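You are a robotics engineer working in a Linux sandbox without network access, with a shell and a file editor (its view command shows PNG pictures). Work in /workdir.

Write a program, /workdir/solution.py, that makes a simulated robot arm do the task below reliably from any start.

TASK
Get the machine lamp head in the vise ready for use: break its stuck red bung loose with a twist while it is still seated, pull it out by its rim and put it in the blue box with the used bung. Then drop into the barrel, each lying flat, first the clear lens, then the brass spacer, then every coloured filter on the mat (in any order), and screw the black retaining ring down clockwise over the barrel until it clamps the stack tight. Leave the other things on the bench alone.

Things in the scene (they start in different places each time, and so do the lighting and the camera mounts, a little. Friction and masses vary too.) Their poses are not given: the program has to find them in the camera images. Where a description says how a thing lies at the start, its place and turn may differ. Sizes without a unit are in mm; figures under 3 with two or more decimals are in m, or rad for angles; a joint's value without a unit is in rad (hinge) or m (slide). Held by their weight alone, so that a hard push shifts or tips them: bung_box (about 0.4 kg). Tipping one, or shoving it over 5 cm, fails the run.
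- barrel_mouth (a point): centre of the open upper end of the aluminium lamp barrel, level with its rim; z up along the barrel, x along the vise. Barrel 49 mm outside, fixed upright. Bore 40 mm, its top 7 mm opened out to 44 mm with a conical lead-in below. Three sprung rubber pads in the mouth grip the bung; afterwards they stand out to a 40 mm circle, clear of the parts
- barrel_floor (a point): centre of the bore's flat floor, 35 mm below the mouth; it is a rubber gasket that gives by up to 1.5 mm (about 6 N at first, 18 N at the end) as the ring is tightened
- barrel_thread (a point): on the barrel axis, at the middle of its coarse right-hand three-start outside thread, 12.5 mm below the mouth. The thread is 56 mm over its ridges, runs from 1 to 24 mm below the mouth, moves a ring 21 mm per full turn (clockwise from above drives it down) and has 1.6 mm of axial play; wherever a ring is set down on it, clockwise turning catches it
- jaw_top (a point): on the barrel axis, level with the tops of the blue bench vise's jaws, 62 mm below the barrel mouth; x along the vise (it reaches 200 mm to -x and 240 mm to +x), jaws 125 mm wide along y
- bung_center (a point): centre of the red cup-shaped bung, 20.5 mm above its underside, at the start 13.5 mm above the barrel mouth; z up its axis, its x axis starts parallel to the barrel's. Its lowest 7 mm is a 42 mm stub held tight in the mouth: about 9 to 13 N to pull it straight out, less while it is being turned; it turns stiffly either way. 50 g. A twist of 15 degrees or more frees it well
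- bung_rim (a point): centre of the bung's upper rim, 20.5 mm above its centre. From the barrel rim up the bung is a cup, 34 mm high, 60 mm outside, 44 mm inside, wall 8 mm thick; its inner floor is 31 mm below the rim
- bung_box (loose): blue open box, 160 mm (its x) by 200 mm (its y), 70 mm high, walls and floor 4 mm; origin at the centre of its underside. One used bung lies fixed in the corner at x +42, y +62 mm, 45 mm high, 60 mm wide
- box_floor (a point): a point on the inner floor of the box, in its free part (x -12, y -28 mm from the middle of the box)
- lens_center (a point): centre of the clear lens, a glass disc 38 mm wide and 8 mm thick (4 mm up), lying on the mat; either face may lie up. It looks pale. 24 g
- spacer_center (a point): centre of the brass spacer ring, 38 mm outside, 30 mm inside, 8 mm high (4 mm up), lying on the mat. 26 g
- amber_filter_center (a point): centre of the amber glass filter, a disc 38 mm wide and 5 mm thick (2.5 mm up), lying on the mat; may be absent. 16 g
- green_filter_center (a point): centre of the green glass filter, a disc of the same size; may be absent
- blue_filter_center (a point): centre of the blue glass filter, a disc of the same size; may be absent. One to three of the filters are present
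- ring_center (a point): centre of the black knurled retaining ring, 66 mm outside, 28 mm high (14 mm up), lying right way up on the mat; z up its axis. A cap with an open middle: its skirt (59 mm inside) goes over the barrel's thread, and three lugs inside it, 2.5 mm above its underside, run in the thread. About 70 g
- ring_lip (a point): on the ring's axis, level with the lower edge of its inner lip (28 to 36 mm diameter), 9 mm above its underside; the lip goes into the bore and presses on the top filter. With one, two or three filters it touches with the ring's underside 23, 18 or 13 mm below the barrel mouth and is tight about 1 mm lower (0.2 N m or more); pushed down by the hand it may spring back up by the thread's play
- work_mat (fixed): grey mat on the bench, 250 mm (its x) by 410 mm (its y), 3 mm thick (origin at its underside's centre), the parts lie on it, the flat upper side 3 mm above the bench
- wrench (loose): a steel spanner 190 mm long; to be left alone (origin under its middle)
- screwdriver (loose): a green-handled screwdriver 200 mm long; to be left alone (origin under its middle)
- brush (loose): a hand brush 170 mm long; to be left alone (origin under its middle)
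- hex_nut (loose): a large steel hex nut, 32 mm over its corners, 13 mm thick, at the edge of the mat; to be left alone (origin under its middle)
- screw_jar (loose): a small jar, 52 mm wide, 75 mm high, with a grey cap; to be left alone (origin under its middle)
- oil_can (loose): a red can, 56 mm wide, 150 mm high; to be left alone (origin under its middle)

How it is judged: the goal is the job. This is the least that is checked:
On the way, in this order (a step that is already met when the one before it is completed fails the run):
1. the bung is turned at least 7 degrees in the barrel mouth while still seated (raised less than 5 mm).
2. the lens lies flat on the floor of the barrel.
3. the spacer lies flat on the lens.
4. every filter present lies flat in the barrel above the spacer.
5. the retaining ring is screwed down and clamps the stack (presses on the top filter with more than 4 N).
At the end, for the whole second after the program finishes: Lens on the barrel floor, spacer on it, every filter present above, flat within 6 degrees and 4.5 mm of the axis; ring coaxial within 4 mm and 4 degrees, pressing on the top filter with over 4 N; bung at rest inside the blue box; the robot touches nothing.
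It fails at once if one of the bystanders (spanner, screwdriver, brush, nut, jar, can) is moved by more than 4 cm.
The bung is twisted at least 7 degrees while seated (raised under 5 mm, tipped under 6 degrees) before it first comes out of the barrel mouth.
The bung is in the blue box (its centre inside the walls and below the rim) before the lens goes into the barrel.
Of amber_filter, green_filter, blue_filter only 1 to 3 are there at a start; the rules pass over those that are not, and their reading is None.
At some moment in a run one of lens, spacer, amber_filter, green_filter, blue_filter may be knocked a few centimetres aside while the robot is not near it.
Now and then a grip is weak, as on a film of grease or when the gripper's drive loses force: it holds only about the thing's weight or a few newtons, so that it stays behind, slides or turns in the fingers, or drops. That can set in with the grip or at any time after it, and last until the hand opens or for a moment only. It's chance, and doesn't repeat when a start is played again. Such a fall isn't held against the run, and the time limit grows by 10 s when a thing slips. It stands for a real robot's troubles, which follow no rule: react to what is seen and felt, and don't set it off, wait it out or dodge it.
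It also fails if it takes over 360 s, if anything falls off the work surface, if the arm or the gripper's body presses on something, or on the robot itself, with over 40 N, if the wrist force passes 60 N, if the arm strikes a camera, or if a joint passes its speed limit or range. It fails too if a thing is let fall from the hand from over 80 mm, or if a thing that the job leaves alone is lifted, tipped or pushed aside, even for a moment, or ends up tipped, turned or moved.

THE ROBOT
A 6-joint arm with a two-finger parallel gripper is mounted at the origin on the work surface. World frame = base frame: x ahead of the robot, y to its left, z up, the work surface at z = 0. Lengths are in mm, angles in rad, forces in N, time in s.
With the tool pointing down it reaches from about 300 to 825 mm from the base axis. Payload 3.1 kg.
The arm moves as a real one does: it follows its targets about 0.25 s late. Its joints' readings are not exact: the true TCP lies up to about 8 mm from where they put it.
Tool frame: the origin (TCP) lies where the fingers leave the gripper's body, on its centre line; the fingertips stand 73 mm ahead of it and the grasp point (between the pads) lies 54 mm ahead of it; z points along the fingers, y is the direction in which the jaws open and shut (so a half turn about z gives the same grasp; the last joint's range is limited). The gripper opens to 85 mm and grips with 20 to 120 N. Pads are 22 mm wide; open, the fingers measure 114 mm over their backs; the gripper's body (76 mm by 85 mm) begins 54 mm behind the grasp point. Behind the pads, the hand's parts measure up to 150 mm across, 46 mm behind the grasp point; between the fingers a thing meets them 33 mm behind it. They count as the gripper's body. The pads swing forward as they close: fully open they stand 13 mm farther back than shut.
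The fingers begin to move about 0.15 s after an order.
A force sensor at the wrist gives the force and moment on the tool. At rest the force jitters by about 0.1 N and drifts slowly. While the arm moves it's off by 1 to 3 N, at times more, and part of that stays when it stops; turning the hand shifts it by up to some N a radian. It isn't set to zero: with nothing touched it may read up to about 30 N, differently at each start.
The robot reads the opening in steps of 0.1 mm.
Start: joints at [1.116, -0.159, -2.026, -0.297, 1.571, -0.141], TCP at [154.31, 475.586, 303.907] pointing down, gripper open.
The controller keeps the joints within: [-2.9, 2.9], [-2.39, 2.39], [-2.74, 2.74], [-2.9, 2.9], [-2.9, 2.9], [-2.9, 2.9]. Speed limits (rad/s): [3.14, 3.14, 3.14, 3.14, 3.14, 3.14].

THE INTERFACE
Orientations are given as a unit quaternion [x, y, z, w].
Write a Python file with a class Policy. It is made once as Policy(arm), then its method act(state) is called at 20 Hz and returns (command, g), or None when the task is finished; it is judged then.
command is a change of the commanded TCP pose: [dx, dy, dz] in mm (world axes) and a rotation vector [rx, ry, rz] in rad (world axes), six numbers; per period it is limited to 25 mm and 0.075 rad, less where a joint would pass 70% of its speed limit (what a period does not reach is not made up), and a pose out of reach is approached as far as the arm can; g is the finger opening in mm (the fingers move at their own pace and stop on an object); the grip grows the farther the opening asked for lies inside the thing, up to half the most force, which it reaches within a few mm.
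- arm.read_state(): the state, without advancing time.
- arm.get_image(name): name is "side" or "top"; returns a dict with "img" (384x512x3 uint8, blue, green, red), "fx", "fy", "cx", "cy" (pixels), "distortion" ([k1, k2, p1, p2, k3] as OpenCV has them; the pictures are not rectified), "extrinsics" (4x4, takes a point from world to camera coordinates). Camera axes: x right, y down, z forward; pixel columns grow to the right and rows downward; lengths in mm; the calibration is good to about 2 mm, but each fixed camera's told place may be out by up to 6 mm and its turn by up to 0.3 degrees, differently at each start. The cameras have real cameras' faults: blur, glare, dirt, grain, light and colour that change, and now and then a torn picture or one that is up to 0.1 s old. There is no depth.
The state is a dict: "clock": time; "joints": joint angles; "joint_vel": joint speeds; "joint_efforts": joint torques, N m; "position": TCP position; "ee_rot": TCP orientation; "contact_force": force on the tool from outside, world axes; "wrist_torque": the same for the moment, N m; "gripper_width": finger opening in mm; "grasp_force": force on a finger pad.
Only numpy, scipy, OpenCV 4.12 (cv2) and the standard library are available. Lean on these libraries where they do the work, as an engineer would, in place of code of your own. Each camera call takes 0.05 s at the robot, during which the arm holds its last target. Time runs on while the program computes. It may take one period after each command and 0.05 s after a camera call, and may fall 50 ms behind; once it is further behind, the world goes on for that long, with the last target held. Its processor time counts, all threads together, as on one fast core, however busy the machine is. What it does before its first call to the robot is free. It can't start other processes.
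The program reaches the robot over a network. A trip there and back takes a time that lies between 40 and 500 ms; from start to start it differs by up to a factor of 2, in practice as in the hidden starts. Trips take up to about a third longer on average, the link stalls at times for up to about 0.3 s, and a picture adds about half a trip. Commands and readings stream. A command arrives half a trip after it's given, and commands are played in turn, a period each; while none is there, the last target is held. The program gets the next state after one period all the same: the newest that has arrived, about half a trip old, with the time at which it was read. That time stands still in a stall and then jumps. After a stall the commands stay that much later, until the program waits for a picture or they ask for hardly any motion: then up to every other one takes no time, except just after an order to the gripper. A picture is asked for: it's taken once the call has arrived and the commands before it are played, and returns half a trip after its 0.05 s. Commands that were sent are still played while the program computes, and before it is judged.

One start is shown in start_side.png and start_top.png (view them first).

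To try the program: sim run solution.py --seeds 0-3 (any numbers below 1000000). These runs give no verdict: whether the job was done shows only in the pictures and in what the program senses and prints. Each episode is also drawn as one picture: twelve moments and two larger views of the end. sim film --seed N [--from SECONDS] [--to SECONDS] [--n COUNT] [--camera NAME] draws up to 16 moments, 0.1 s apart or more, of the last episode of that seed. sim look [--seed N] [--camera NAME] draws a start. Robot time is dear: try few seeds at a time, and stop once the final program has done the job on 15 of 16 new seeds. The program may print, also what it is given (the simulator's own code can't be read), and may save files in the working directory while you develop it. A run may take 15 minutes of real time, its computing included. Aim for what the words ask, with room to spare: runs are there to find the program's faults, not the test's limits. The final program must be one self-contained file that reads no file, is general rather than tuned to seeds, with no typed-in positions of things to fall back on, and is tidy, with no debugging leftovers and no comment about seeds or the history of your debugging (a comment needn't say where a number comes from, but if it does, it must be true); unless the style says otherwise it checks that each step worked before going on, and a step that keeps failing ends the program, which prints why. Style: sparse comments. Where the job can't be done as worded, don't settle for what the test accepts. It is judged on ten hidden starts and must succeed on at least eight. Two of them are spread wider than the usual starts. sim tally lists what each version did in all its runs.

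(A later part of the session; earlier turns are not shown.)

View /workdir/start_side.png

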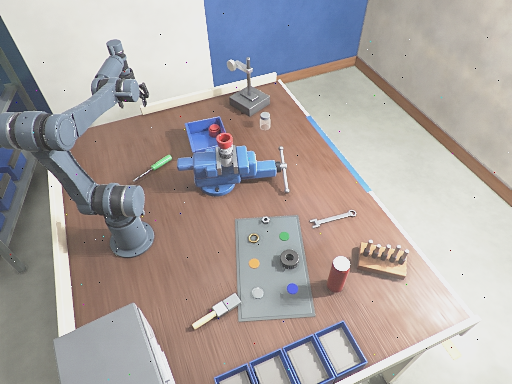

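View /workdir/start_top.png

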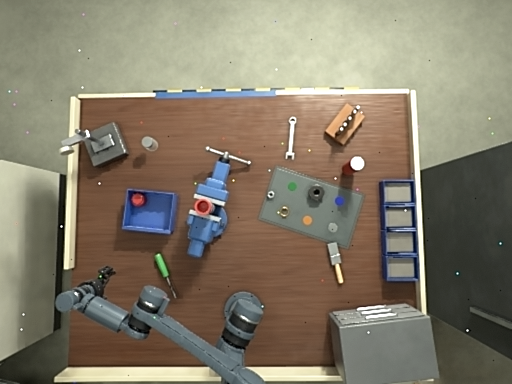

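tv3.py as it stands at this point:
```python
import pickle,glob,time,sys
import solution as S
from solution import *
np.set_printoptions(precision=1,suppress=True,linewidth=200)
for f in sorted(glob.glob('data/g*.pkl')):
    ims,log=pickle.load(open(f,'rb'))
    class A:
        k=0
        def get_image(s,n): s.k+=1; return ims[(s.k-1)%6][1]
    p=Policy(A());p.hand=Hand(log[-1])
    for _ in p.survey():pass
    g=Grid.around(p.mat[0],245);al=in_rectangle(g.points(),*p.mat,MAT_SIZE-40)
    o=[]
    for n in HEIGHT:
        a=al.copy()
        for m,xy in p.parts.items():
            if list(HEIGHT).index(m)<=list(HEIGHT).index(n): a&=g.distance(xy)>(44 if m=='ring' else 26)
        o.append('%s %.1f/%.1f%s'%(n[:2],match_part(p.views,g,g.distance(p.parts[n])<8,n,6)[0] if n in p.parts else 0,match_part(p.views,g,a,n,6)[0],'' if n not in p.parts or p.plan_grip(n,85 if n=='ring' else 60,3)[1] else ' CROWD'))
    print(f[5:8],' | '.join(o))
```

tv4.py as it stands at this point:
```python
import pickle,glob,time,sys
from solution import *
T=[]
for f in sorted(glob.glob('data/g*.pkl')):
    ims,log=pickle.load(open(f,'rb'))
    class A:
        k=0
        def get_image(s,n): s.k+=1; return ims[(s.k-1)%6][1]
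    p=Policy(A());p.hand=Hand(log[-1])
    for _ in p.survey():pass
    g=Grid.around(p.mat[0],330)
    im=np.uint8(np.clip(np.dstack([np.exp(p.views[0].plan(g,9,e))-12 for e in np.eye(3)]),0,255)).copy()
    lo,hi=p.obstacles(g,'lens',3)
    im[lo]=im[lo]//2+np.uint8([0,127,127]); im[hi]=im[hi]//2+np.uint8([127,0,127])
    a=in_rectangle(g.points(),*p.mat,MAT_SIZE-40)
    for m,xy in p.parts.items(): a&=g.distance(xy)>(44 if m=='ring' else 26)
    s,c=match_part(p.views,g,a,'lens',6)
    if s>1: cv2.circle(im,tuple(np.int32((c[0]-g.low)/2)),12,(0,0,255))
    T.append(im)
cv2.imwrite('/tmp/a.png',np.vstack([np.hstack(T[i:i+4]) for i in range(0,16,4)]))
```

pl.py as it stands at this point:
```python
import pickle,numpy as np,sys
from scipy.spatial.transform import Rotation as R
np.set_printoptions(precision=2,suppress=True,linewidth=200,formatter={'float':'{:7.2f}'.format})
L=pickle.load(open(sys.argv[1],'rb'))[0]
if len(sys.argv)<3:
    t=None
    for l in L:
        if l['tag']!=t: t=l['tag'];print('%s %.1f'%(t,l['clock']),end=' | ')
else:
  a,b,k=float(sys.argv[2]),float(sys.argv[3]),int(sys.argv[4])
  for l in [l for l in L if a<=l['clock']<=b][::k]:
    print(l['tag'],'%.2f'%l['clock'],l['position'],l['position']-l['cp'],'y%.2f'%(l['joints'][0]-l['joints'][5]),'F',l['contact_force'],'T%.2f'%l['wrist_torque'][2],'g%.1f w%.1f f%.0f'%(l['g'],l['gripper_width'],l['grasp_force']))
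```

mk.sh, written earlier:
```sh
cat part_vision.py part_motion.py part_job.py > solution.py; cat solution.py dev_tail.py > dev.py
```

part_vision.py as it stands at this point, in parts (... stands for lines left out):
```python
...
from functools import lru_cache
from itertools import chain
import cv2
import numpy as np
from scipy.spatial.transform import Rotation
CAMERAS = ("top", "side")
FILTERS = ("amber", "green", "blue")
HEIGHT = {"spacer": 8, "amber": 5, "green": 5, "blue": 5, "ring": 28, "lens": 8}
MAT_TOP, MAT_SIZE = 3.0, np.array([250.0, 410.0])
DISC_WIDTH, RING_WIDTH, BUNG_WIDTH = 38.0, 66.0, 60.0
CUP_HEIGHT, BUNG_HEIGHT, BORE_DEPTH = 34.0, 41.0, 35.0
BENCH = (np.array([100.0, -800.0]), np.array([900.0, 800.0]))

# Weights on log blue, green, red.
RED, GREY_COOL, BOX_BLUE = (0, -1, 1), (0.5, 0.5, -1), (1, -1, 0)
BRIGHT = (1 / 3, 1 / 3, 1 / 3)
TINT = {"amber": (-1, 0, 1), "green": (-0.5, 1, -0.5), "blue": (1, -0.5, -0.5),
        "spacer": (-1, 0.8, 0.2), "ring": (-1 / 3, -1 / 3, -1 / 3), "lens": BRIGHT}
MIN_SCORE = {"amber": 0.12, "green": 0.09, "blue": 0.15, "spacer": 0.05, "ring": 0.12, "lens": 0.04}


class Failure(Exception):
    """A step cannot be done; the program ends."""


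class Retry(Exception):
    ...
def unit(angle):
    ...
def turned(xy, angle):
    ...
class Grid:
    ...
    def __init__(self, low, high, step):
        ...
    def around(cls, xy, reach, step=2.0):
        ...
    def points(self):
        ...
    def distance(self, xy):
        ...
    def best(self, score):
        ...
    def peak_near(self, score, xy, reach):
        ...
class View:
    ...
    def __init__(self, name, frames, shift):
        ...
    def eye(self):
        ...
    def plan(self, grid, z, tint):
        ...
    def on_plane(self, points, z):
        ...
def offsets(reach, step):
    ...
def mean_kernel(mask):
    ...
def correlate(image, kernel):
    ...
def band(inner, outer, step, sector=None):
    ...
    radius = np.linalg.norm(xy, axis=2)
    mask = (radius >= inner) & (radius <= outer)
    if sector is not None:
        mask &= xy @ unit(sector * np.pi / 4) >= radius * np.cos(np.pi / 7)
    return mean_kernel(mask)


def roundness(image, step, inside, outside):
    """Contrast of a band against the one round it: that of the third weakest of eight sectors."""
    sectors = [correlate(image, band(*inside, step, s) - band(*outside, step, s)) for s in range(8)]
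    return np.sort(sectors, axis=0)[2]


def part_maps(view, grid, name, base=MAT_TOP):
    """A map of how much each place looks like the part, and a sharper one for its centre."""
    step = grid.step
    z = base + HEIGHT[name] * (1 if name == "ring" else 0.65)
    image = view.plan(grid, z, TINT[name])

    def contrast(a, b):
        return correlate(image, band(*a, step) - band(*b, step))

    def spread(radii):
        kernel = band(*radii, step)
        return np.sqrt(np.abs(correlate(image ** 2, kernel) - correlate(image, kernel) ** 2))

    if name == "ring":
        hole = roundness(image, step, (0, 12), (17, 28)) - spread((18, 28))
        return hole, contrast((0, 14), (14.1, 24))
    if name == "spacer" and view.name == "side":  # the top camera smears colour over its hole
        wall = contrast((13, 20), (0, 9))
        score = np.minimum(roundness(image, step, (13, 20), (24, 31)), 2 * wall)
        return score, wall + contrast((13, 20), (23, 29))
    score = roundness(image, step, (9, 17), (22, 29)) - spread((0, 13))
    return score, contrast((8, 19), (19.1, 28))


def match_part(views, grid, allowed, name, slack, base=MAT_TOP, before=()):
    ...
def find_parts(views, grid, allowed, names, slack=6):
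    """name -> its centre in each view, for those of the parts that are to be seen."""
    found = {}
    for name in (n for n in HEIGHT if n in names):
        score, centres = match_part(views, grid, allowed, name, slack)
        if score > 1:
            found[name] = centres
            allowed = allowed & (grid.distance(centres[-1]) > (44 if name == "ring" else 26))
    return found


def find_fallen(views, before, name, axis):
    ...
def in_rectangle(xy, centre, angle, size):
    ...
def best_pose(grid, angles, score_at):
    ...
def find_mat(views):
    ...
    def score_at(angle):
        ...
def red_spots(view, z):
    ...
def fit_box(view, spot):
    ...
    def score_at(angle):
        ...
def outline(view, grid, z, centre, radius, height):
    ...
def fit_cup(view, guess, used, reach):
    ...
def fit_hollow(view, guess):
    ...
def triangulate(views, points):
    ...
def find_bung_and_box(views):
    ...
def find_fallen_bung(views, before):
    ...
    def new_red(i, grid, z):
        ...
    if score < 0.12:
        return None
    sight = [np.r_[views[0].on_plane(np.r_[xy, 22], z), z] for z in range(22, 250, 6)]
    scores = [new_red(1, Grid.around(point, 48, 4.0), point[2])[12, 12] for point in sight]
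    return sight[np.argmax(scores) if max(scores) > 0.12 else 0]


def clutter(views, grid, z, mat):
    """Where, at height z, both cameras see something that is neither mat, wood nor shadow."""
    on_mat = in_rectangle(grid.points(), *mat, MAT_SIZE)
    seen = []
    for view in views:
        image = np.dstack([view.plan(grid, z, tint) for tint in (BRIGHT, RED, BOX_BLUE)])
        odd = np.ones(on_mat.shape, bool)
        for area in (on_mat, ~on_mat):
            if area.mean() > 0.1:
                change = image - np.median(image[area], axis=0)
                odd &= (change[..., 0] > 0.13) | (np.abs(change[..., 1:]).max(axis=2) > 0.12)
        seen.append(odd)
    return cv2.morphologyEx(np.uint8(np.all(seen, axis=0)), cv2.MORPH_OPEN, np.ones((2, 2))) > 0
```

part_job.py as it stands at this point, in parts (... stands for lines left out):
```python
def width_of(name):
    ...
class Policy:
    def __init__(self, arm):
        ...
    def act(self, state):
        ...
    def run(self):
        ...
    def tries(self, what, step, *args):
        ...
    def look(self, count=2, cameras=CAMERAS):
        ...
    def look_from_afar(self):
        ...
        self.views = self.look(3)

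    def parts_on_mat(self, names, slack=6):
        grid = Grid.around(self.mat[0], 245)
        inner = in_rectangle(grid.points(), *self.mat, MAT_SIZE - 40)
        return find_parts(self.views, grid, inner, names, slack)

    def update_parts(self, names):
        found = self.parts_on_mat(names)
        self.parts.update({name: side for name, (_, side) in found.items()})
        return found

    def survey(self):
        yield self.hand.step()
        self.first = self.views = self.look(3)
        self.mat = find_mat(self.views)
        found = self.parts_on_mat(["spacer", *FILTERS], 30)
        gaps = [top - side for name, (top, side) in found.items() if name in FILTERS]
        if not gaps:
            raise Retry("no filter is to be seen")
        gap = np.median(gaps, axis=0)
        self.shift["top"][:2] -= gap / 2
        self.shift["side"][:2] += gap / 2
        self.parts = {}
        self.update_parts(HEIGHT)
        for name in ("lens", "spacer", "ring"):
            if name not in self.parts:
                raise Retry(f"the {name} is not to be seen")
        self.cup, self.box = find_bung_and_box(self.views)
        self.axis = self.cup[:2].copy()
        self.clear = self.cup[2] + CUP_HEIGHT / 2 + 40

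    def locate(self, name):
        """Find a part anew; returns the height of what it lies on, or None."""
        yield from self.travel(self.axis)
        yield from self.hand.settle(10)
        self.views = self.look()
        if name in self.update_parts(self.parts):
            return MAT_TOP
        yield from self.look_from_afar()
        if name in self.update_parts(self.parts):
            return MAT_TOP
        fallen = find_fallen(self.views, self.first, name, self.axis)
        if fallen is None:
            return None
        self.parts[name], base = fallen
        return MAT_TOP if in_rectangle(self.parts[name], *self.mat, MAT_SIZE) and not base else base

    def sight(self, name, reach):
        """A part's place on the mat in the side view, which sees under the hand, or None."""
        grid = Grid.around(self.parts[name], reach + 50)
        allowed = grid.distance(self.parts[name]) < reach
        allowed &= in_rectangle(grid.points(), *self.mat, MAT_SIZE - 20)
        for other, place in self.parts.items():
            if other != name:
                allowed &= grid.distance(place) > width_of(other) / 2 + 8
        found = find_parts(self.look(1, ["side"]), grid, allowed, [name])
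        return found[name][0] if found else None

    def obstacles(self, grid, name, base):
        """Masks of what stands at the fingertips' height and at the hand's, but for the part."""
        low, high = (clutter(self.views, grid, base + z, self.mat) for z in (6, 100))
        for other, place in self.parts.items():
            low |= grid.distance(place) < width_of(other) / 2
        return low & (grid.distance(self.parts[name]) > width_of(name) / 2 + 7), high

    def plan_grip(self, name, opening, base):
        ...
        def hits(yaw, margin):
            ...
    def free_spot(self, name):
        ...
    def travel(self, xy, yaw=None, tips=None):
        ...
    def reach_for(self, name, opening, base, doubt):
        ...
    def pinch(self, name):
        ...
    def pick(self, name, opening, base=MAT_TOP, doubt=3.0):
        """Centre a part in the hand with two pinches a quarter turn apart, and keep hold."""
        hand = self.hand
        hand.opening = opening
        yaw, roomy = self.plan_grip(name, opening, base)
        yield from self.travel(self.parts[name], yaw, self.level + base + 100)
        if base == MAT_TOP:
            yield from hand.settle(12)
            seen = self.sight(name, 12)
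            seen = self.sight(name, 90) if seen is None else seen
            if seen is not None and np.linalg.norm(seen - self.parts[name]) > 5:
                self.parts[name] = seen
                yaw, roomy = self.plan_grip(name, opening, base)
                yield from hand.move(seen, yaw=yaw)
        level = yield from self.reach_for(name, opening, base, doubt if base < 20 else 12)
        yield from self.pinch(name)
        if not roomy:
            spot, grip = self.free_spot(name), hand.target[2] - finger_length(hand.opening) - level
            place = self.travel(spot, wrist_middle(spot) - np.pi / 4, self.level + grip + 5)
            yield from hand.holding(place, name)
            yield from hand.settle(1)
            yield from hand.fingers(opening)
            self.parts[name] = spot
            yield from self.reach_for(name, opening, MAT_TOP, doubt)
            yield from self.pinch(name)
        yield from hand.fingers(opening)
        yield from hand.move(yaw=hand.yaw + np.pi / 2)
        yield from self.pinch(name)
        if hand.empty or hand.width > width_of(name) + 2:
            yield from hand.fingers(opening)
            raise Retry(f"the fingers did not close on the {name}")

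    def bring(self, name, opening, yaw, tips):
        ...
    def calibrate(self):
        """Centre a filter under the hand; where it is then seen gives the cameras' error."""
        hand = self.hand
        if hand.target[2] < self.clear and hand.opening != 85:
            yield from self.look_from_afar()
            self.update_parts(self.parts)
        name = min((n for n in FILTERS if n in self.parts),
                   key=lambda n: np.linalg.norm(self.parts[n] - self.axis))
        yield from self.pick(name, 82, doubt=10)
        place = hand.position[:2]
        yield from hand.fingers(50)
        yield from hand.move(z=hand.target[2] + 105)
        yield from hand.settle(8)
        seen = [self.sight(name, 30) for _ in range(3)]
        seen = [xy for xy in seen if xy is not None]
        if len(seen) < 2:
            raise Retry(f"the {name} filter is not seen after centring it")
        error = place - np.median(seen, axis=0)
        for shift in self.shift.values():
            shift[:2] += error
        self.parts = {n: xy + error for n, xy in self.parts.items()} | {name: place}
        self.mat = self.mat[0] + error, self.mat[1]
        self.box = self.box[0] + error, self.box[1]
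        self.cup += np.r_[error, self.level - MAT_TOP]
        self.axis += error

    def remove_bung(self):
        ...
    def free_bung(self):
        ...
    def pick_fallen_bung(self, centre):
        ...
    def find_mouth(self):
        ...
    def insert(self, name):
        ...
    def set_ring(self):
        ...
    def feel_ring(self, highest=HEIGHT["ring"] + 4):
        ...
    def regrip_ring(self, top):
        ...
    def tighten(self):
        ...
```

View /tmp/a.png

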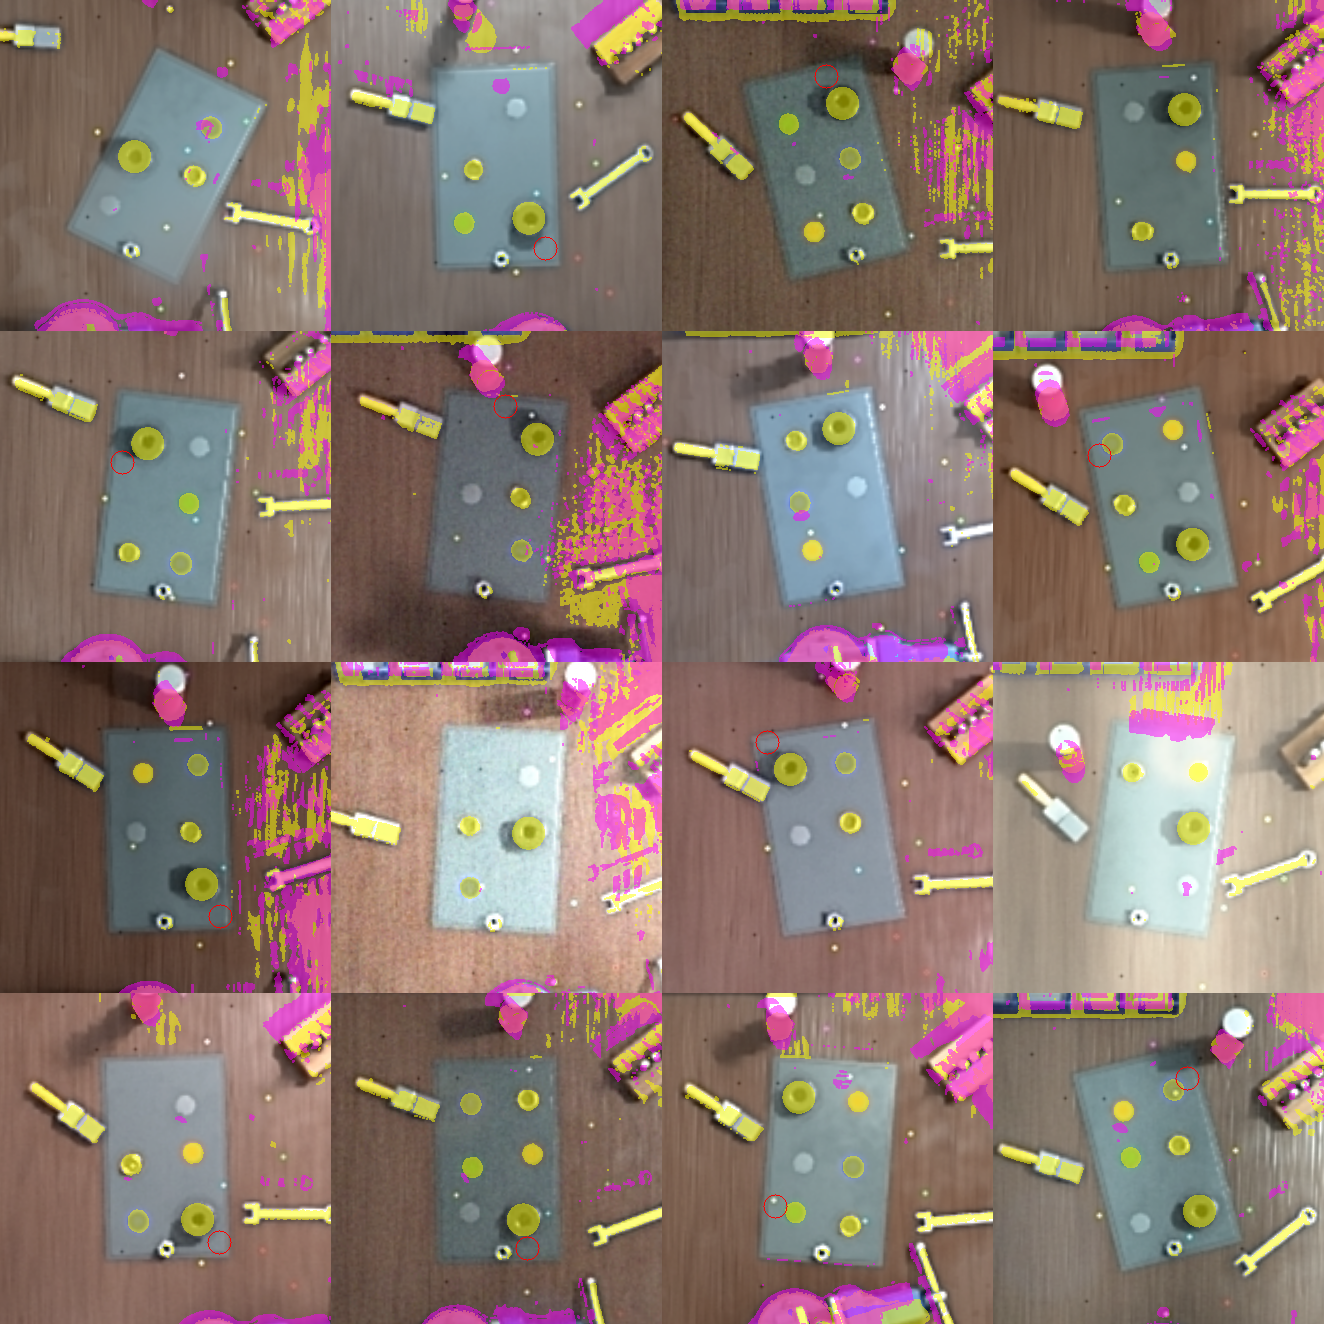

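```bash
cd /workdir; python3 - <<'E'
s=open('part_vision.py').read()
s=s.replace('''def roundness(image, step, inside, outside):
    """Contrast of a band against the one round it: that of the third weakest of eight sectors."""
    sectors = [correlate(image, band(*inside, step, s) - band(*outside, step, s)) for s in range(8)]
    return np.sort(sectors, axis=0)[2]
''','''def sector_contrasts(image, step, inside, outside):
    """Contrast of a band against the one round it in eight sectors, weakest first."""
    kernels = [band(*inside, step, s) - band(*outside, step, s) for s in range(8)]
    return np.sort([correlate(image, kernel) for kernel in kernels], axis=0)


def roundness(*args):
    return sector_contrasts(*args)[2]
''')
s=s.replace('''    score = roundness(image, step, (9, 17), (22, 29)) - spread((0, 13))
''','''    sectors = sector_contrasts(image, step, (9, 17), (22, 29))
    score = sectors[2] - spread((0, 13))
    if name == "lens":  # bare mat between dark things is not brighter than the rest of the mat
        ground = cv2.medianBlur(np.uint8(image * 45), int(90 / step) | 1) / np.float32(45)
        paler = correlate(image, band(0, 15, step)) - ground - 0.011
        score = np.minimum(score, np.maximum(paler, 2 * sectors[0]))
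''')
a=s.index('def clutter')
s=s[:a]+'''def low_things(views, grid, z, mat):
    """Where, at height z, both cameras see something that is neither mat, wood nor shadow."""
    on_mat = in_rectangle(grid.points(), *mat, MAT_SIZE)
    seen = np.ones(on_mat.shape, bool)
    for view in views:
        image = np.dstack([view.plan(grid, z, tint) for tint in (BRIGHT, RED, BOX_BLUE)])
        for area in (on_mat, ~on_mat):
            if area.mean() > 0.05:
                change = image - np.median(image[area], axis=0)
                seen &= (change[..., 0] > 0.13) | (np.abs(change[..., 1:]).max(axis=2) > 0.12)
    return cv2.morphologyEx(np.uint8(seen), cv2.MORPH_OPEN, np.ones((2, 2))) > 0


def tall_things(views, grid, z):
    """Where, at height z, both cameras see the red of the can or the blue of the vise."""
    seen = np.zeros(grid.size[::-1], bool)
    for tint, margin in ((RED, 0.12), ((1, 0, -1), 0.2)):
        limits = [np.percentile(view.plan(Grid(*BENCH, 20.0), 0, tint), 75) for view in views]
        seen |= np.all([view.plan(grid, z, tint) > limit + margin
                        for view, limit in zip(views, limits)], axis=0)
    return cv2.morphologyEx(np.uint8(seen), cv2.MORPH_OPEN, np.ones((11, 11))) > 0
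'''
s=s.replace('"lens": 0.04','"lens": 0.055').replace('"ring": 0.12','"ring": 0.15')
open('part_vision.py','w').write(s)
s=open('part_job.py').read()
s=s.replace('''        low, high = (clutter(self.views, grid, base + z, self.mat) for z in (6, 100))
''','''        low = low_things(self.views, grid, base + 6, self.mat)
        high = tall_things(self.views, grid, base + 95)
''').replace("clutter(","low_things(")
open('part_job.py','w').write(s)
E
sh mk.sh; python3 tv3.py; python3 tv4.py
```

View /tmp/a.png

```text
g00 sp 3.1/0.1 | am 0.0/0.2 | gr 0.0/0.1 | bl 4.0/0.2 | ri 4.8/-0.0 | le 2.8/0.5
g01 sp 3.0/0.0 | am 0.0/0.2 | gr 3.3/0.0 | bl 0.0/0.0 | ri 4.9/-0.1 | le 3.6/1.6
g02 sp 2.4/0.1 | am 4.5/0.2 | gr 3.7/0.1 | bl 4.4/0.1 | ri 6.4/-0.2 | le 4.4/2.1
g03 sp 3.4/0.3 | am 4.3/0.2 | gr 0.0/0.1 | bl 0.0/0.1 | ri 7.4/0.2 | le 4.0/0.5
g04 sp 3.4/0.1 | am 0.0/0.3 | gr 3.4/0.1 | bl 4.2/0.1 | ri 6.2/0.0 | le 3.8/0.8
g05 sp 3.2/0.1 | am 0.0/0.2 | gr 0.0/0.1 | bl 4.0/0.1 | ri 5.7/-0.2 | le 3.6/1.2
g06 sp 3.0/0.2 | am 3.6/0.3 | gr 0.0/0.1 | bl 3.7/0.1 | ri 5.7/0.6 | le 3.1/0.4
g07 sp 2.4/0.2 | am 4.1/0.2 | gr 3.5/0.1 | bl 4.3/0.2 | ri 8.1/-0.0 | le 3.7/1.1
g08 sp 3.2/0.1 | am 4.4/0.3 | gr 0.0/0.2 | bl 4.2/0.1 | ri 5.9/-0.1 | le 3.8/1.0
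g09 sp 2.7/0.0 | am 0.0/0.3 | gr 0.0/0.0 | bl 3.5/0.1 | ri 4.6/-0.0 | le 2.9/0.5
g10 sp 3.1/0.1 | am 0.0/0.2 | gr 0.0/0.0 | bl 3.8/0.0 | ri 5.3/-0.1 | le 3.7/0.9
g11 sp 2.1/0.0 | am 2.4/0.2 | gr 0.0/0.1 | bl 0.0/0.1 | ri 2.8/-0.2 | le 2.5/0.2
g12 sp 3.6/0.1 | am 4.5/0.2 | gr 0.0/0.1 | bl 4.2/0.2 | ri 6.0/-0.1 | le 3.9/1.4
g13 sp 3.5/0.1 | am 4.4/0.2 | gr 3.3/0.1 | bl 3.7/0.4 | ri 4.0/-0.1 | le 4.1/0.8
g14 sp 3.3/0.1 | am 4.6/0.2 | gr 3.4/0.1 | bl 4.2/0.1 | ri 4.8/-0.1 | le 3.6/0.6
g15 sp 3.5/0.2 | am 4.4/0.2 | gr 3.1/0.2 | bl 3.3/0.1 | ri 5.8/-0.1 | le 3.8/1.8
```

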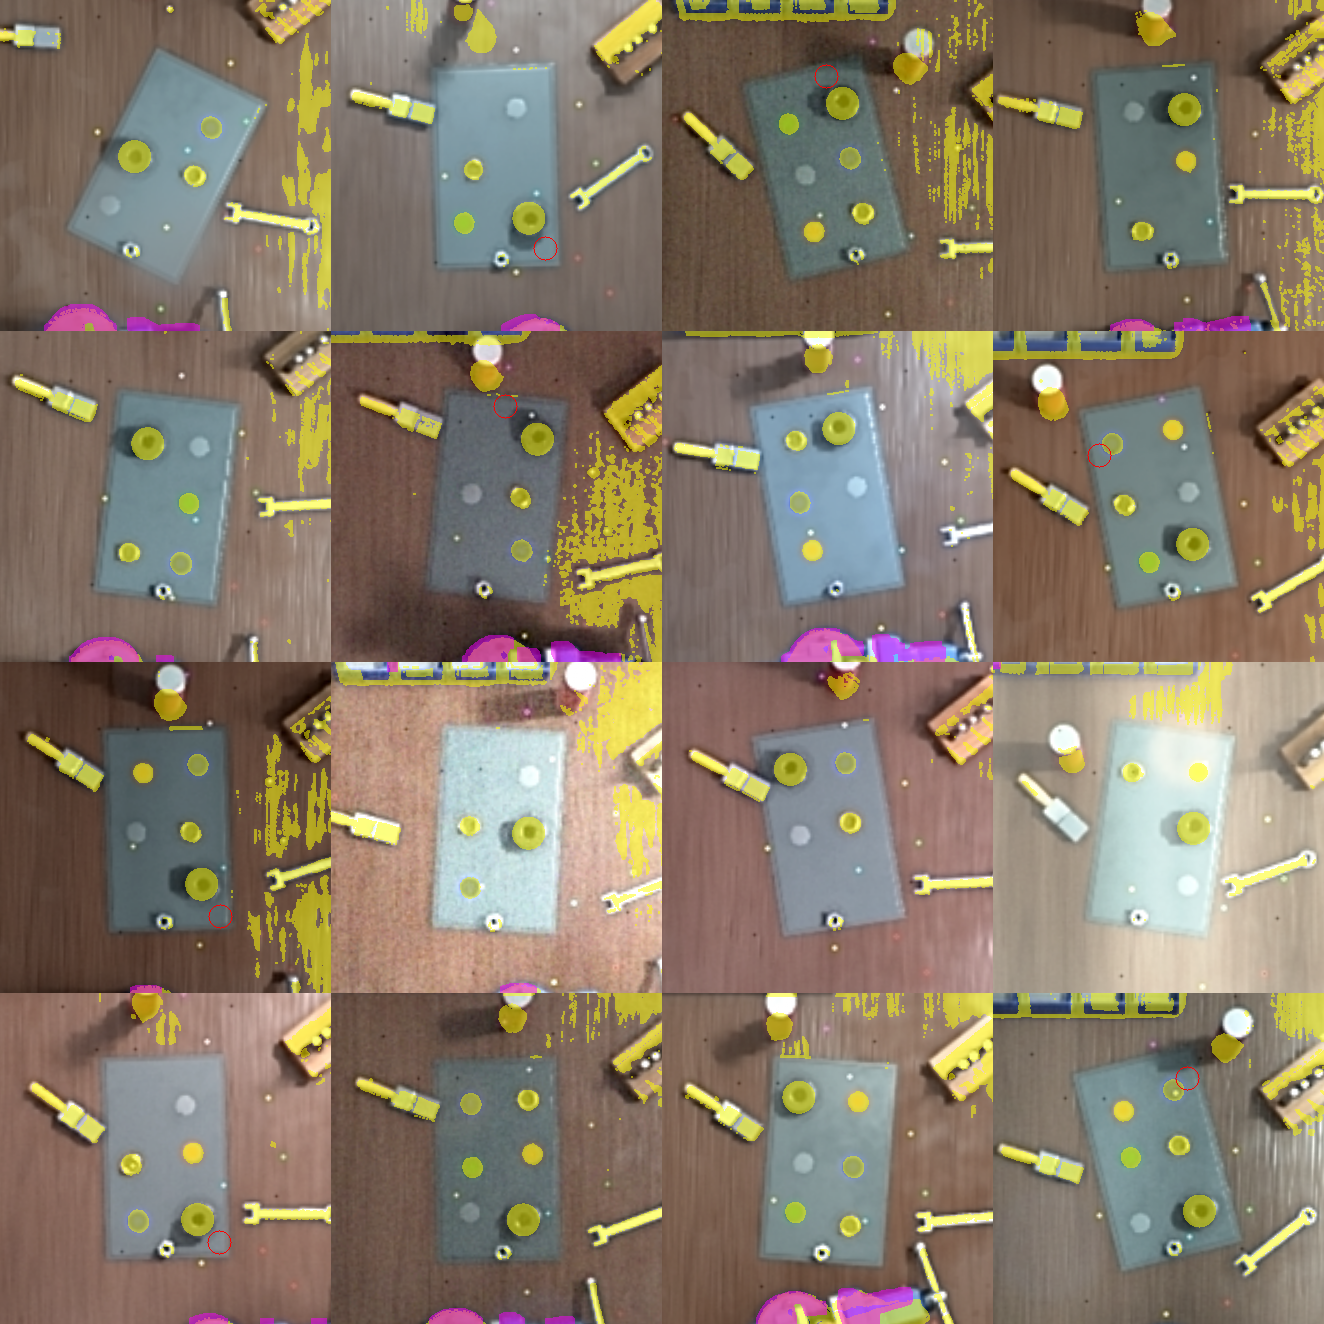

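```bash
cd /workdir; python3 - <<'E'
s=open('part_vision.py').read()
a=s.index('def sector_contrasts');b=s.index('def part_maps')
s=s[:a]+'''def roundness(image, step, inside, outside):
    """Contrast of a band against the one round it: that of the third weakest of eight sectors."""
    kernels = [band(*inside, step, s) - band(*outside, step, s) for s in range(8)]
    return np.sort([correlate(image, kernel) for kernel in kernels], axis=0)[2]


'''+s[b:]
a=s.index('    sectors = sector_contrasts');b=s.index('    return score, contrast((8, 19)')
s=s[:a]+"    score = roundness(image, step, (9, 17), (22, 29)) - spread((0, 13))\n"+s[b:]
s=s.replace('''    """name -> its centre in each view, for those of the parts that are to be seen."""''','''    """name -> its score and its centre in each view, for those parts that are to be seen."""''')
s=s.replace("found[name] = centres\n","found[name] = score, centres\n")
s=s.replace('''    """Where, at height z, both cameras see the red of the can or the blue of the vise."""''','''    """The can, by the red of its foot, and the vise, by its blue at height z, in both cameras."""''')
s=s.replace("for tint, margin in ((RED, 0.12), ((1, 0, -1), 0.2)):","for tint, height, margin in ((RED, 15, 0.12), ((1, 0, -1), z, 0.2)):").replace("view.plan(grid, z, tint) > limit","view.plan(grid, height, tint) > limit")
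open('part_vision.py','w').write(s)
s=open('part_job.py').read()
a=s.index('    def update_parts');b=s.index('    def survey')
s=s[:a]+'''    def note(self, found):
        """Take over the places of the parts found; a part that has moved must look the part."""
        noted = []
        for name, (score, centres) in found.items():
            moved = np.linalg.norm(centres[-1] - self.parts[name]) > 10
            if not moved or score > 0.6 * self.scores[name]:
                self.parts[name] = centres[-1]
                noted.append(name)
        return noted

'''+s[b:]
s=s.replace("for name, (top, side) in found.items() if","for name, (_, (top, side)) in found.items() if")
s=s.replace('''        self.parts = {}
        self.update_parts(HEIGHT)
''','''        found = self.parts_on_mat(HEIGHT)
        self.parts = {name: centres[-1] for name, (_, centres) in found.items()}
        self.scores = {name: score for name, (score, _) in found.items()}
''').replace("self.update_parts(self.parts)","self.note(self.parts_on_mat(self.parts))")
s=s.replace('''"""A part's place on the mat in the side view, which sees under the hand, or None."""''','''"""Look for a part near its last place with the side camera, which sees under the hand."""''')
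s=s.replace('''        found = find_parts(self.look(1, ["side"]), grid, allowed, [name])
        return found[name][0] if found else None
''','''        return bool(self.note(find_parts(self.look(1, ["side"]), grid, allowed, [name])))
''')
s=s.replace('''            seen = self.sight(name, 12)
            seen = self.sight(name, 90) if seen is None else seen
            if seen is not None and np.linalg.norm(seen - self.parts[name]) > 5:
                self.parts[name] = seen
                yaw, roomy = self.plan_grip(name, opening, base)
                yield from hand.move(seen, yaw=yaw)
''','''            self.sight(name, 70)
            if np.linalg.norm(self.parts[name] - hand.target[:2]) > 5:
                yaw, roomy = self.plan_grip(name, opening, base)
                yield from hand.move(self.parts[name], yaw=yaw)
''')
s=s.replace('''        seen = [self.sight(name, 30) for _ in range(3)]
        seen = [xy for xy in seen if xy is not None]
''','''        seen = [self.parts[name] for _ in range(3) if self.sight(name, 30)]
''')
s=s.replace('''        return low & (grid.distance(self.parts[name]) > width_of(name) / 2 + 7), high''','''        apart = grid.distance(self.parts[name]) > width_of(name) / 2 + 7
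        return low & apart, high & apart''')
open('part_job.py','w').write(s)
E
sh mk.sh; python3 tv4.py; sim run dev.py --seeds 3-5
```

View /tmp/a.png

```text
seed 3: stopped at 48.34 s: the program stopped with an error, or used up its computing time (48.34 s, 2.14 s of it while the program computed)
  peaks (forces smoothed over 0.04 s; joint_speed as a share of its limit): {'wrist_N': 21.09, 'joint_speed': 0.43}
  printed:
    Traceback (most recent call last):
      File "/workdir/dev.py", line 952, in act
        s.log.append(dict(st,cp=h.target.copy(),cy=h.yaw,g=h.opening,tag=s.tag()))
                                                                         ~~~~~^^
      File "/workdir/dev.py", line 942, in tag
        while g is not None and g.gi_frame is not None:
                                ^^^^^^^^^^
    AttributeError: 'itertools.chain' object has no attribute 'gi_frame'
seed 4: stopped at 48.53 s: the program stopped with an error, or used up its computing time (48.53 s, 2.23 s of it while the program computed)
  peaks (forces smoothed over 0.04 s; joint_speed as a share of its limit): {'wrist_N': 18.01, 'joint_speed': 0.48}
  printed:
    Traceback (most recent call last):
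      File "/workdir/dev.py", line 952, in act
        s.log.append(dict(st,cp=h.target.copy(),cy=h.yaw,g=h.opening,tag=s.tag()))
                                                                         ~~~~~^^
      File "/workdir/dev.py", line 942, in tag
        while g is not None and g.gi_frame is not None:
                                ^^^^^^^^^^
    AttributeError: 'itertools.chain' object has no attribute 'gi_frame'
seed 5: ran (159.49 s, 2.17 s of it while the program computed)
  peaks (forces smoothed over 0.04 s; joint_speed as a share of its limit): {'wrist_N': 26.55, 'joint_speed': 0.59}
  printed:
    52 s, taking the bung to the box: the fingers slid round the bung without twisting it
    79 s, taking the bung to the box: the fingers slid round the bung without twisting it
    105 s, taking the bung to the box: the fingers slid round the bung without twisting it
    132 s, taking the bung to the box: the fingers slid round the bung without twisting it
    158 s, taking the bung to the box: the fingers slid round the bung without twisting it
    Stopped: taking the bung to the box keeps failing: the fingers slid round the bung without twisting it
    log r2256339 axis-cup [-1.2  3.7] mouth 0.0 vis-mouth 219.6 level 1.5 shift [0.5 3.1] [-0.2  2. ]
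    17s:13.5 35s:- 62s:- 89s:- 115s:- 142s:-
seed 3 drawn, picture: /workdir/pics/film_24_3.png
seed 4 drawn, picture: /workdir/pics/film_24_4.png
seed 5 drawn, picture: /workdir/pics/film_24_5.png
3 run
```

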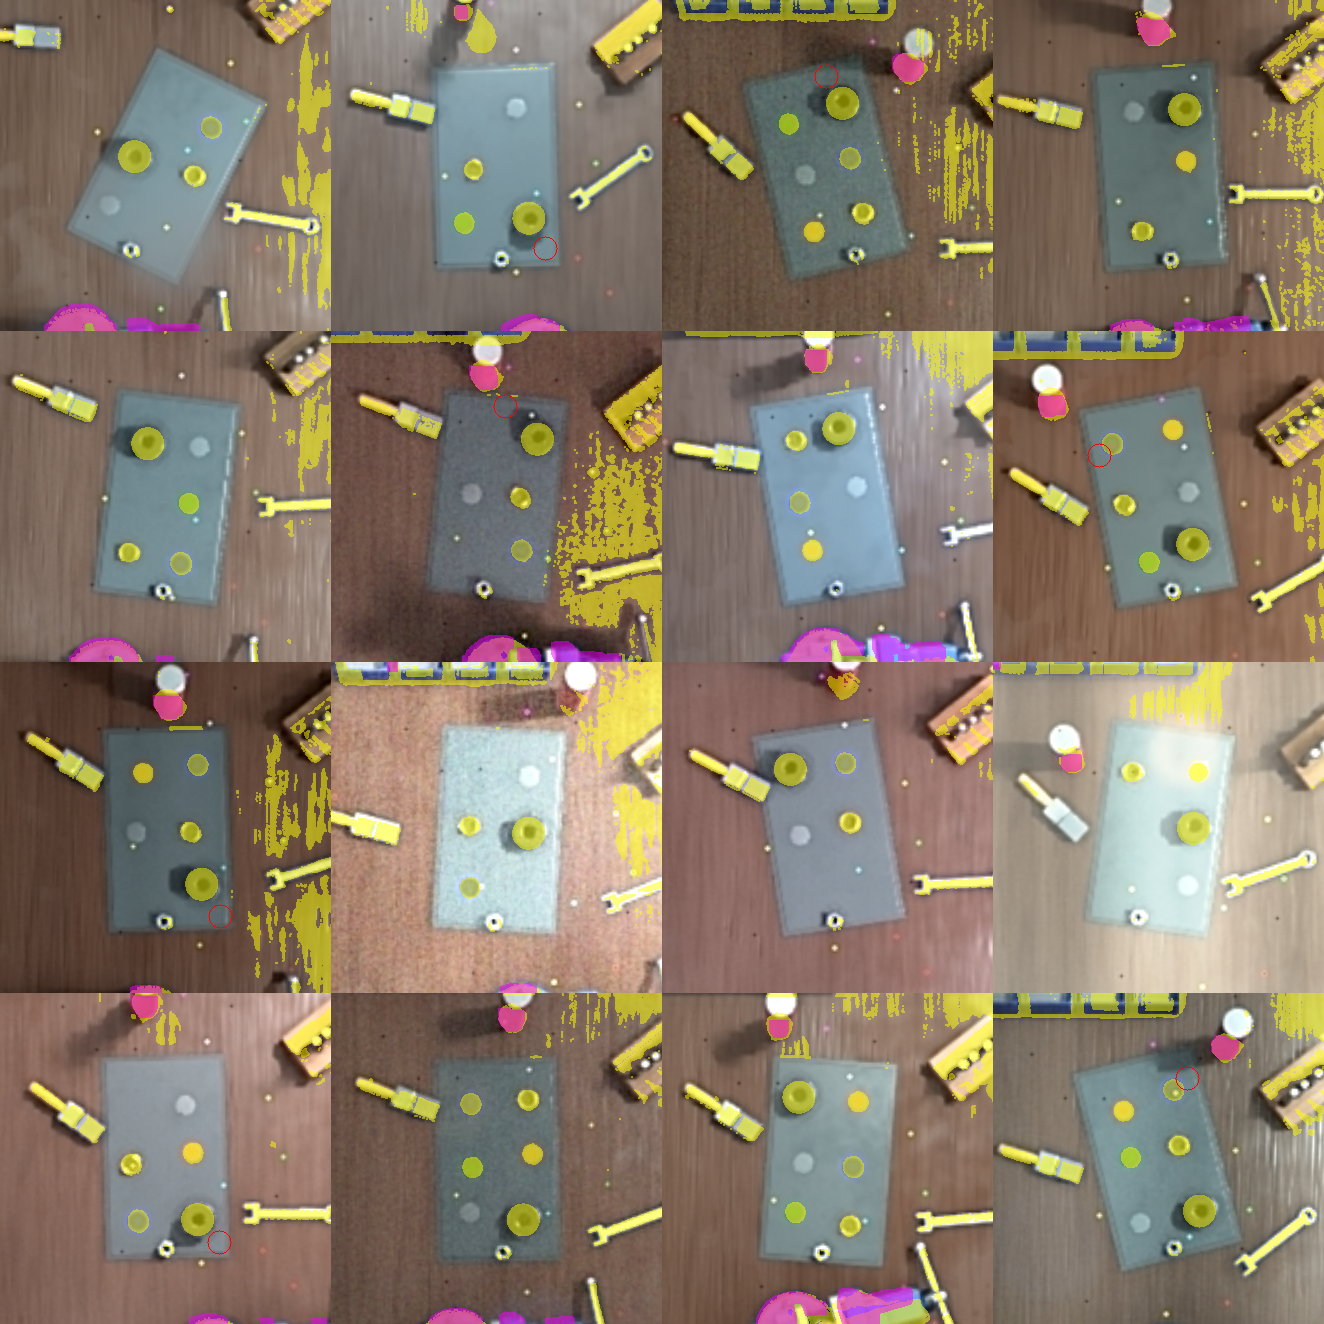

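```bash
cd /workdir; sed -i "s/while g is not None and g.gi_frame is not None/while getattr(g,'gi_frame',None) is not None/" dev_tail.py; python3 pl.py data/r2256339.pkl 34.5 52.5 6 | cut -c13-
```

```text
free_bung.touch.touch 34.51 [ 482.55   85.58  303.76] [   0.01   -0.06    2.60] y-0.87 F [   1.72   -5.87   -0.77] T-0.13 g85.0 w85.0 f0
free_bung.touch.touch 34.81 [ 482.54   85.58  302.20] [  -0.00   -0.06    1.77] y-0.87 F [   1.90   -6.18   -1.09] T-0.13 g85.0 w85.0 f0
free_bung.touch.touch 35.11 [ 482.54   85.58  300.93] [  -0.01   -0.06    0.50] y-0.87 F [   1.63   -5.79   -1.03] T-0.13 g85.0 w85.0 f0
free_bung.grip_fixed.settle 35.41 [ 482.54   85.67  300.49] [  -0.00    0.03    0.06] y-0.87 F [   1.79   -5.72   -0.88] T-0.13 g85.0 w85.0 f0
free_bung.grip_fixed.wait 35.71 [ 482.54   85.67  300.44] [  -0.00    0.03    0.01] y-0.87 F [   1.60   -6.09   -0.98] T-0.12 g85.0 w85.0 f0
free_bung.grip_fixed 35.98 [ 482.54   85.67  300.43] [  -0.00    0.03    0.00] y-0.87 F [   1.76   -6.16   -0.98] T-0.13 g82.6 w85.0 f0
free_bung.grip_fixed 36.31 [ 482.54   85.67  300.43] [  -0.00    0.03   -0.00] y-0.87 F [   1.93   -5.93   -0.97] T-0.13 g80.9 w83.5 f0
free_bung.grip_fixed 36.61 [ 482.54   85.67  300.43] [  -0.00    0.03    0.00] y-0.87 F [   1.76   -6.07   -0.97] T-0.13 g79.1 w81.7 f0
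free_bung.grip_fixed 36.90 [ 482.54   85.68  300.43] [  -0.00    0.03   -0.00] y-0.87 F [   1.59   -6.05   -1.14] T-0.13 g77.2 w79.8 f0
free_bung.grip_fixed 37.19 [ 482.54   85.67  300.44] [  -0.00    0.03    0.01] y-0.87 F [   1.67   -6.01   -0.93] T-0.14 g75.5 w78.1 f0
free_bung.grip_fixed 37.52 [ 482.54   85.68  300.42] [  -0.00    0.04   -0.01] y-0.87 F [   1.73   -6.00   -0.94] T-0.13 g74.7 w76.5 f0
free_bung.grip_fixed 37.81 [ 482.54   85.67  300.44] [  -0.00    0.03    0.01] y-0.87 F [   1.63   -5.96   -0.97] T-0.14 g72.9 w75.5 f0
free_bung.grip_fixed 38.10 [ 482.54   85.67  300.42] [  -0.00    0.03   -0.01] y-0.87 F [   1.74   -6.01   -0.96] T-0.12 g72.2 w74.8 f0
free_bung.grip_fixed 38.40 [ 482.54   85.67  300.43] [   0.00    0.03    0.01] y-0.87 F [   1.55   -6.07   -1.01] T-0.13 g70.3 w72.9 f0
free_bung.grip_fixed 38.72 [ 482.54   85.67  300.42] [  -0.00    0.03   -0.01] y-0.87 F [   1.64   -6.13   -0.89] T-0.13 g69.6 w72.2 f0
free_bung.grip_fixed 38.98 [ 482.54   85.67  300.44] [  -0.00    0.03    0.01] y-0.87 F [   1.64   -6.01   -1.08] T-0.13 g67.9 w70.5 f0
free_bung.grip_fixed 39.31 [ 482.54   85.67  300.43] [  -0.00    0.03   -0.00] y-0.87 F [   1.74   -6.00   -1.07] T-0.12 g67.2 w69.6 f0
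free_bung.grip_fixed 39.58 [ 482.54   85.68  300.43] [  -0.00    0.03   -0.00] y-0.87 F [   1.68   -6.10   -0.89] T-0.12 g65.3 w67.9 f0
free_bung.grip_fixed 39.91 [ 482.54   85.67  300.43] [  -0.00    0.03   -0.00] y-0.87 F [   1.61   -6.12   -0.93] T-0.12 g64.7 w67.3 f0
free_bung.grip_fixed 40.19 [ 482.54   85.67  300.43] [   0.00    0.03    0.00] y-0.87 F [   1.70   -5.97   -0.96] T-0.13 g62.7 w65.3 f0
free_bung.grip_fixed 40.52 [ 482.54   85.67  300.42] [  -0.00    0.03   -0.01] y-0.87 F [   1.52   -5.99   -0.90] T-0.15 g62.1 w64.7 f0
free_bung.grip_fixed.move 40.78 [ 482.70   85.82  300.74] [  -0.85   -0.75    0.31] y-0.87 F [   3.30   -4.60   -0.03] T-0.12 g65.0 w62.9 f1
free_bung.grip_fixed.settle 41.10 [ 482.80   85.91  300.91] [  -0.75   -0.66    0.48] y-0.87 F [   4.10   -3.59    0.46] T-0.12 g65.0 w62.2 f2
free_bung.grip_fixed.settle 41.39 [ 482.89   85.36  299.89] [  -0.66   -1.21   -0.54] y-0.87 F [   1.90   -5.86   -1.38] T-0.13 g65.0 w64.9 f0
free_bung.grip_fixed.settle 41.71 [ 483.12   85.21  299.05] [  -0.44   -1.36   -1.38] y-0.87 F [   1.73   -6.09   -0.97] T-0.13 g65.0 w64.9 f0
free_bung.grip_fixed.settle 42.00 [ 482.93   86.32  298.96] [  -0.63   -0.25   -1.47] y-0.87 F [   1.69   -6.14   -0.94] T-0.13 g65.0 w64.9 f0
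free_bung.grip_fixed.fingers 42.32 [ 483.49   86.61  300.19] [  -0.06    0.04   -0.24] y-0.87 F [   1.50   -6.03   -1.09] T-0.12 g54.0 w64.9 f0
free_bung.grip_fixed.fingers 42.58 [ 483.64   86.63  300.50] [   0.09    0.06    0.07] y-0.87 F [   1.52   -6.03   -1.13] T-0.14 g54.0 w64.9 f0
free_bung.grip_fixed.fingers 42.89 [ 483.82   86.48  301.58] [   0.26   -0.09    1.15] y-0.87 F [  -9.15   -5.68    8.31] T-0.16 g54.0 w58.1 f62
free_bung.grip_fixed.wait 43.20 [ 483.81   86.50  301.57] [   0.26   -0.07    1.14] y-0.87 F [  -9.32   -5.91    8.38] T-0.17 g54.0 w58.1 f62
free_bung.fingers 43.50 [ 483.81   86.49  301.57] [   0.26   -0.08    1.14] y-0.87 F [  -9.15   -5.94    8.35] T-0.16 g80.0 w58.1 f62
free_bung.fingers 43.79 [ 483.97   86.14  301.19] [   0.42   -0.43    0.76] y-0.87 F [   2.16   -6.14    0.43] T-0.13 g80.0 w70.8 f0
free_bung.move 44.11 [ 483.79   86.16  300.63] [   0.23   -0.41    0.20] y-0.87 F [   1.56   -6.25   -1.51] T-0.14 g80.0 w80.0 f0
free_bung.move 44.41 [ 483.75   86.17  300.76] [   0.16   -0.41    0.33] y-0.85 F [   1.21   -6.57   -1.22] T-0.13 g80.0 w80.0 f0
free_bung.move 44.68 [ 483.73   86.17  300.66] [   0.10   -0.43    0.23] y-0.71 F [   2.65   -6.24   -1.20] T-0.10 g80.0 w80.0 f0
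free_bung.move 44.99 [ 483.74   86.18  300.73] [   0.08   -0.43    0.30] y-0.40 F [   1.27   -5.38   -1.19] T-0.02 g80.0 w80.0 f0
free_bung.move 45.31 [ 483.74   86.17  300.71] [   0.05   -0.45    0.28] y0.02 F [   2.10   -6.60   -0.96] T0.09 g80.0 w80.0 f0
free_bung.grip_fixed.settle 45.60 [ 483.74   86.18  300.70] [   0.04   -0.45    0.27] y0.38 F [   1.75   -4.93   -1.37] T0.16 g80.0 w80.0 f0
free_bung.grip_fixed.settle 45.91 [ 483.74   86.18  300.70] [   0.03   -0.44    0.27] y0.63 F [   1.38   -5.30   -0.39] T0.19 g80.0 w80.0 f0
free_bung.grip_fixed.wait 46.21 [ 483.72   86.64  300.69] [   0.02    0.02    0.26] y0.69 F [   1.54   -5.50   -1.01] T0.20 g80.0 w80.0 f0
free_bung.grip_fixed 46.52 [ 483.72   86.89  300.70] [   0.01    0.26    0.27] y0.70 F [   1.46   -5.57   -1.03] T0.19 g78.4 w80.0 f0
free_bung.grip_fixed 46.82 [ 483.71   86.95  300.69] [   0.01    0.32    0.26] y0.70 F [   1.37   -5.59   -1.04] T0.19 g76.7 w79.2 f0
free_bung.grip_fixed 47.11 [ 483.71   86.97  300.70] [   0.01    0.34    0.27] y0.70 F [   1.31   -5.55   -0.97] T0.20 g74.8 w77.4 f0
free_bung.grip_fixed 47.41 [ 483.71   86.97  300.70] [   0.01    0.34    0.27] y0.70 F [   1.36   -5.46   -1.13] T0.21 g72.7 w75.3 f0
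free_bung.grip_fixed 47.71 [ 483.72   86.97  300.71] [   0.01    0.35    0.28] y0.70 F [   1.36   -5.51   -1.15] T0.21 g71.0 w73.6 f0
free_bung.grip_fixed 48.02 [ 483.83   86.58  300.32] [   0.13   -0.04   -0.11] y0.70 F [   1.31   -5.48   -0.98] T0.20 g69.6 w72.2 f0
free_bung.grip_fixed 48.31 [ 483.84   86.70  300.31] [   0.14    0.08   -0.12] y0.70 F [   0.92   -5.56   -0.62] T0.22 g67.5 w70.1 f0
free_bung.grip_fixed 48.61 [ 483.80   87.40  300.31] [   0.10    0.77   -0.12] y0.70 F [   0.41   -5.44   -0.38] T0.22 g65.9 w68.5 f0
free_bung.grip_fixed.move 48.90 [ 483.73   87.91  300.43] [   1.80   -1.91   -0.00] y0.70 F [  -2.36   -4.23    1.76] T0.27 g69.2 w67.0 f2
free_bung.grip_fixed.settle 49.21 [ 483.69   88.53  300.69] [   2.09   -1.88    0.26] y0.71 F [  -6.07   -1.90    5.68] T0.31 g69.2 w65.1 f4
free_bung.grip_fixed.settle 49.50 [ 483.55   87.89  300.07] [   1.96   -2.52   -0.36] y0.70 F [   1.39   -5.63   -0.83] T0.21 g69.2 w69.1 f0
free_bung.grip_fixed.settle 49.82 [ 482.03   90.14  300.23] [   0.44   -0.27   -0.20] y0.70 F [   1.50   -5.55   -0.56] T0.22 g69.2 w69.1 f0
free_bung.grip_fixed.fingers 50.10 [ 481.73   90.46  300.53] [   0.13    0.06    0.10] y0.70 F [   1.22   -5.51   -0.76] T0.20 g54.0 w69.1 f0
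free_bung.grip_fixed.fingers 50.40 [ 481.73   90.43  301.67] [   0.14    0.02    1.24] y0.70 F [  -1.10   -5.48    4.81] T0.20 g54.0 w58.1 f63
free_bung.grip_fixed.wait 50.71 [ 481.71   90.43  301.69] [   0.12    0.02    1.26] y0.70 F [  -0.52   -5.59    4.21] T0.19 g54.0 w57.9 f63
free_bung 51.01 [ 481.71   90.43  301.69] [   0.22    0.13    1.26] y0.70 F [  -0.58   -5.59    4.17] T0.19 g54.0 w57.9 f63
free_bung 51.29 [ 481.72   90.41  301.69] [   0.56    0.44    1.26] y0.71 F [  -0.63   -5.72    4.58] T0.05 g54.0 w57.9 f63
free_bung 51.60 [ 481.62   90.30  301.68] [   0.63    0.49    1.25] y0.94 F [  -1.05   -4.85    3.76] T-0.08 g54.0 w57.9 f63
free_bung 51.92 [ 481.28   90.45  301.68] [   0.28    0.63    1.25] y1.28 F [  -0.84   -5.18    1.60] T-0.07 g54.0 w57.9 f63
free_bung 52.20 [ 481.17   90.46  301.67] [   0.17    0.65    1.25] y1.38 F [  -0.34   -5.44    3.31] T-0.02 g54.0 w57.9 f64
```

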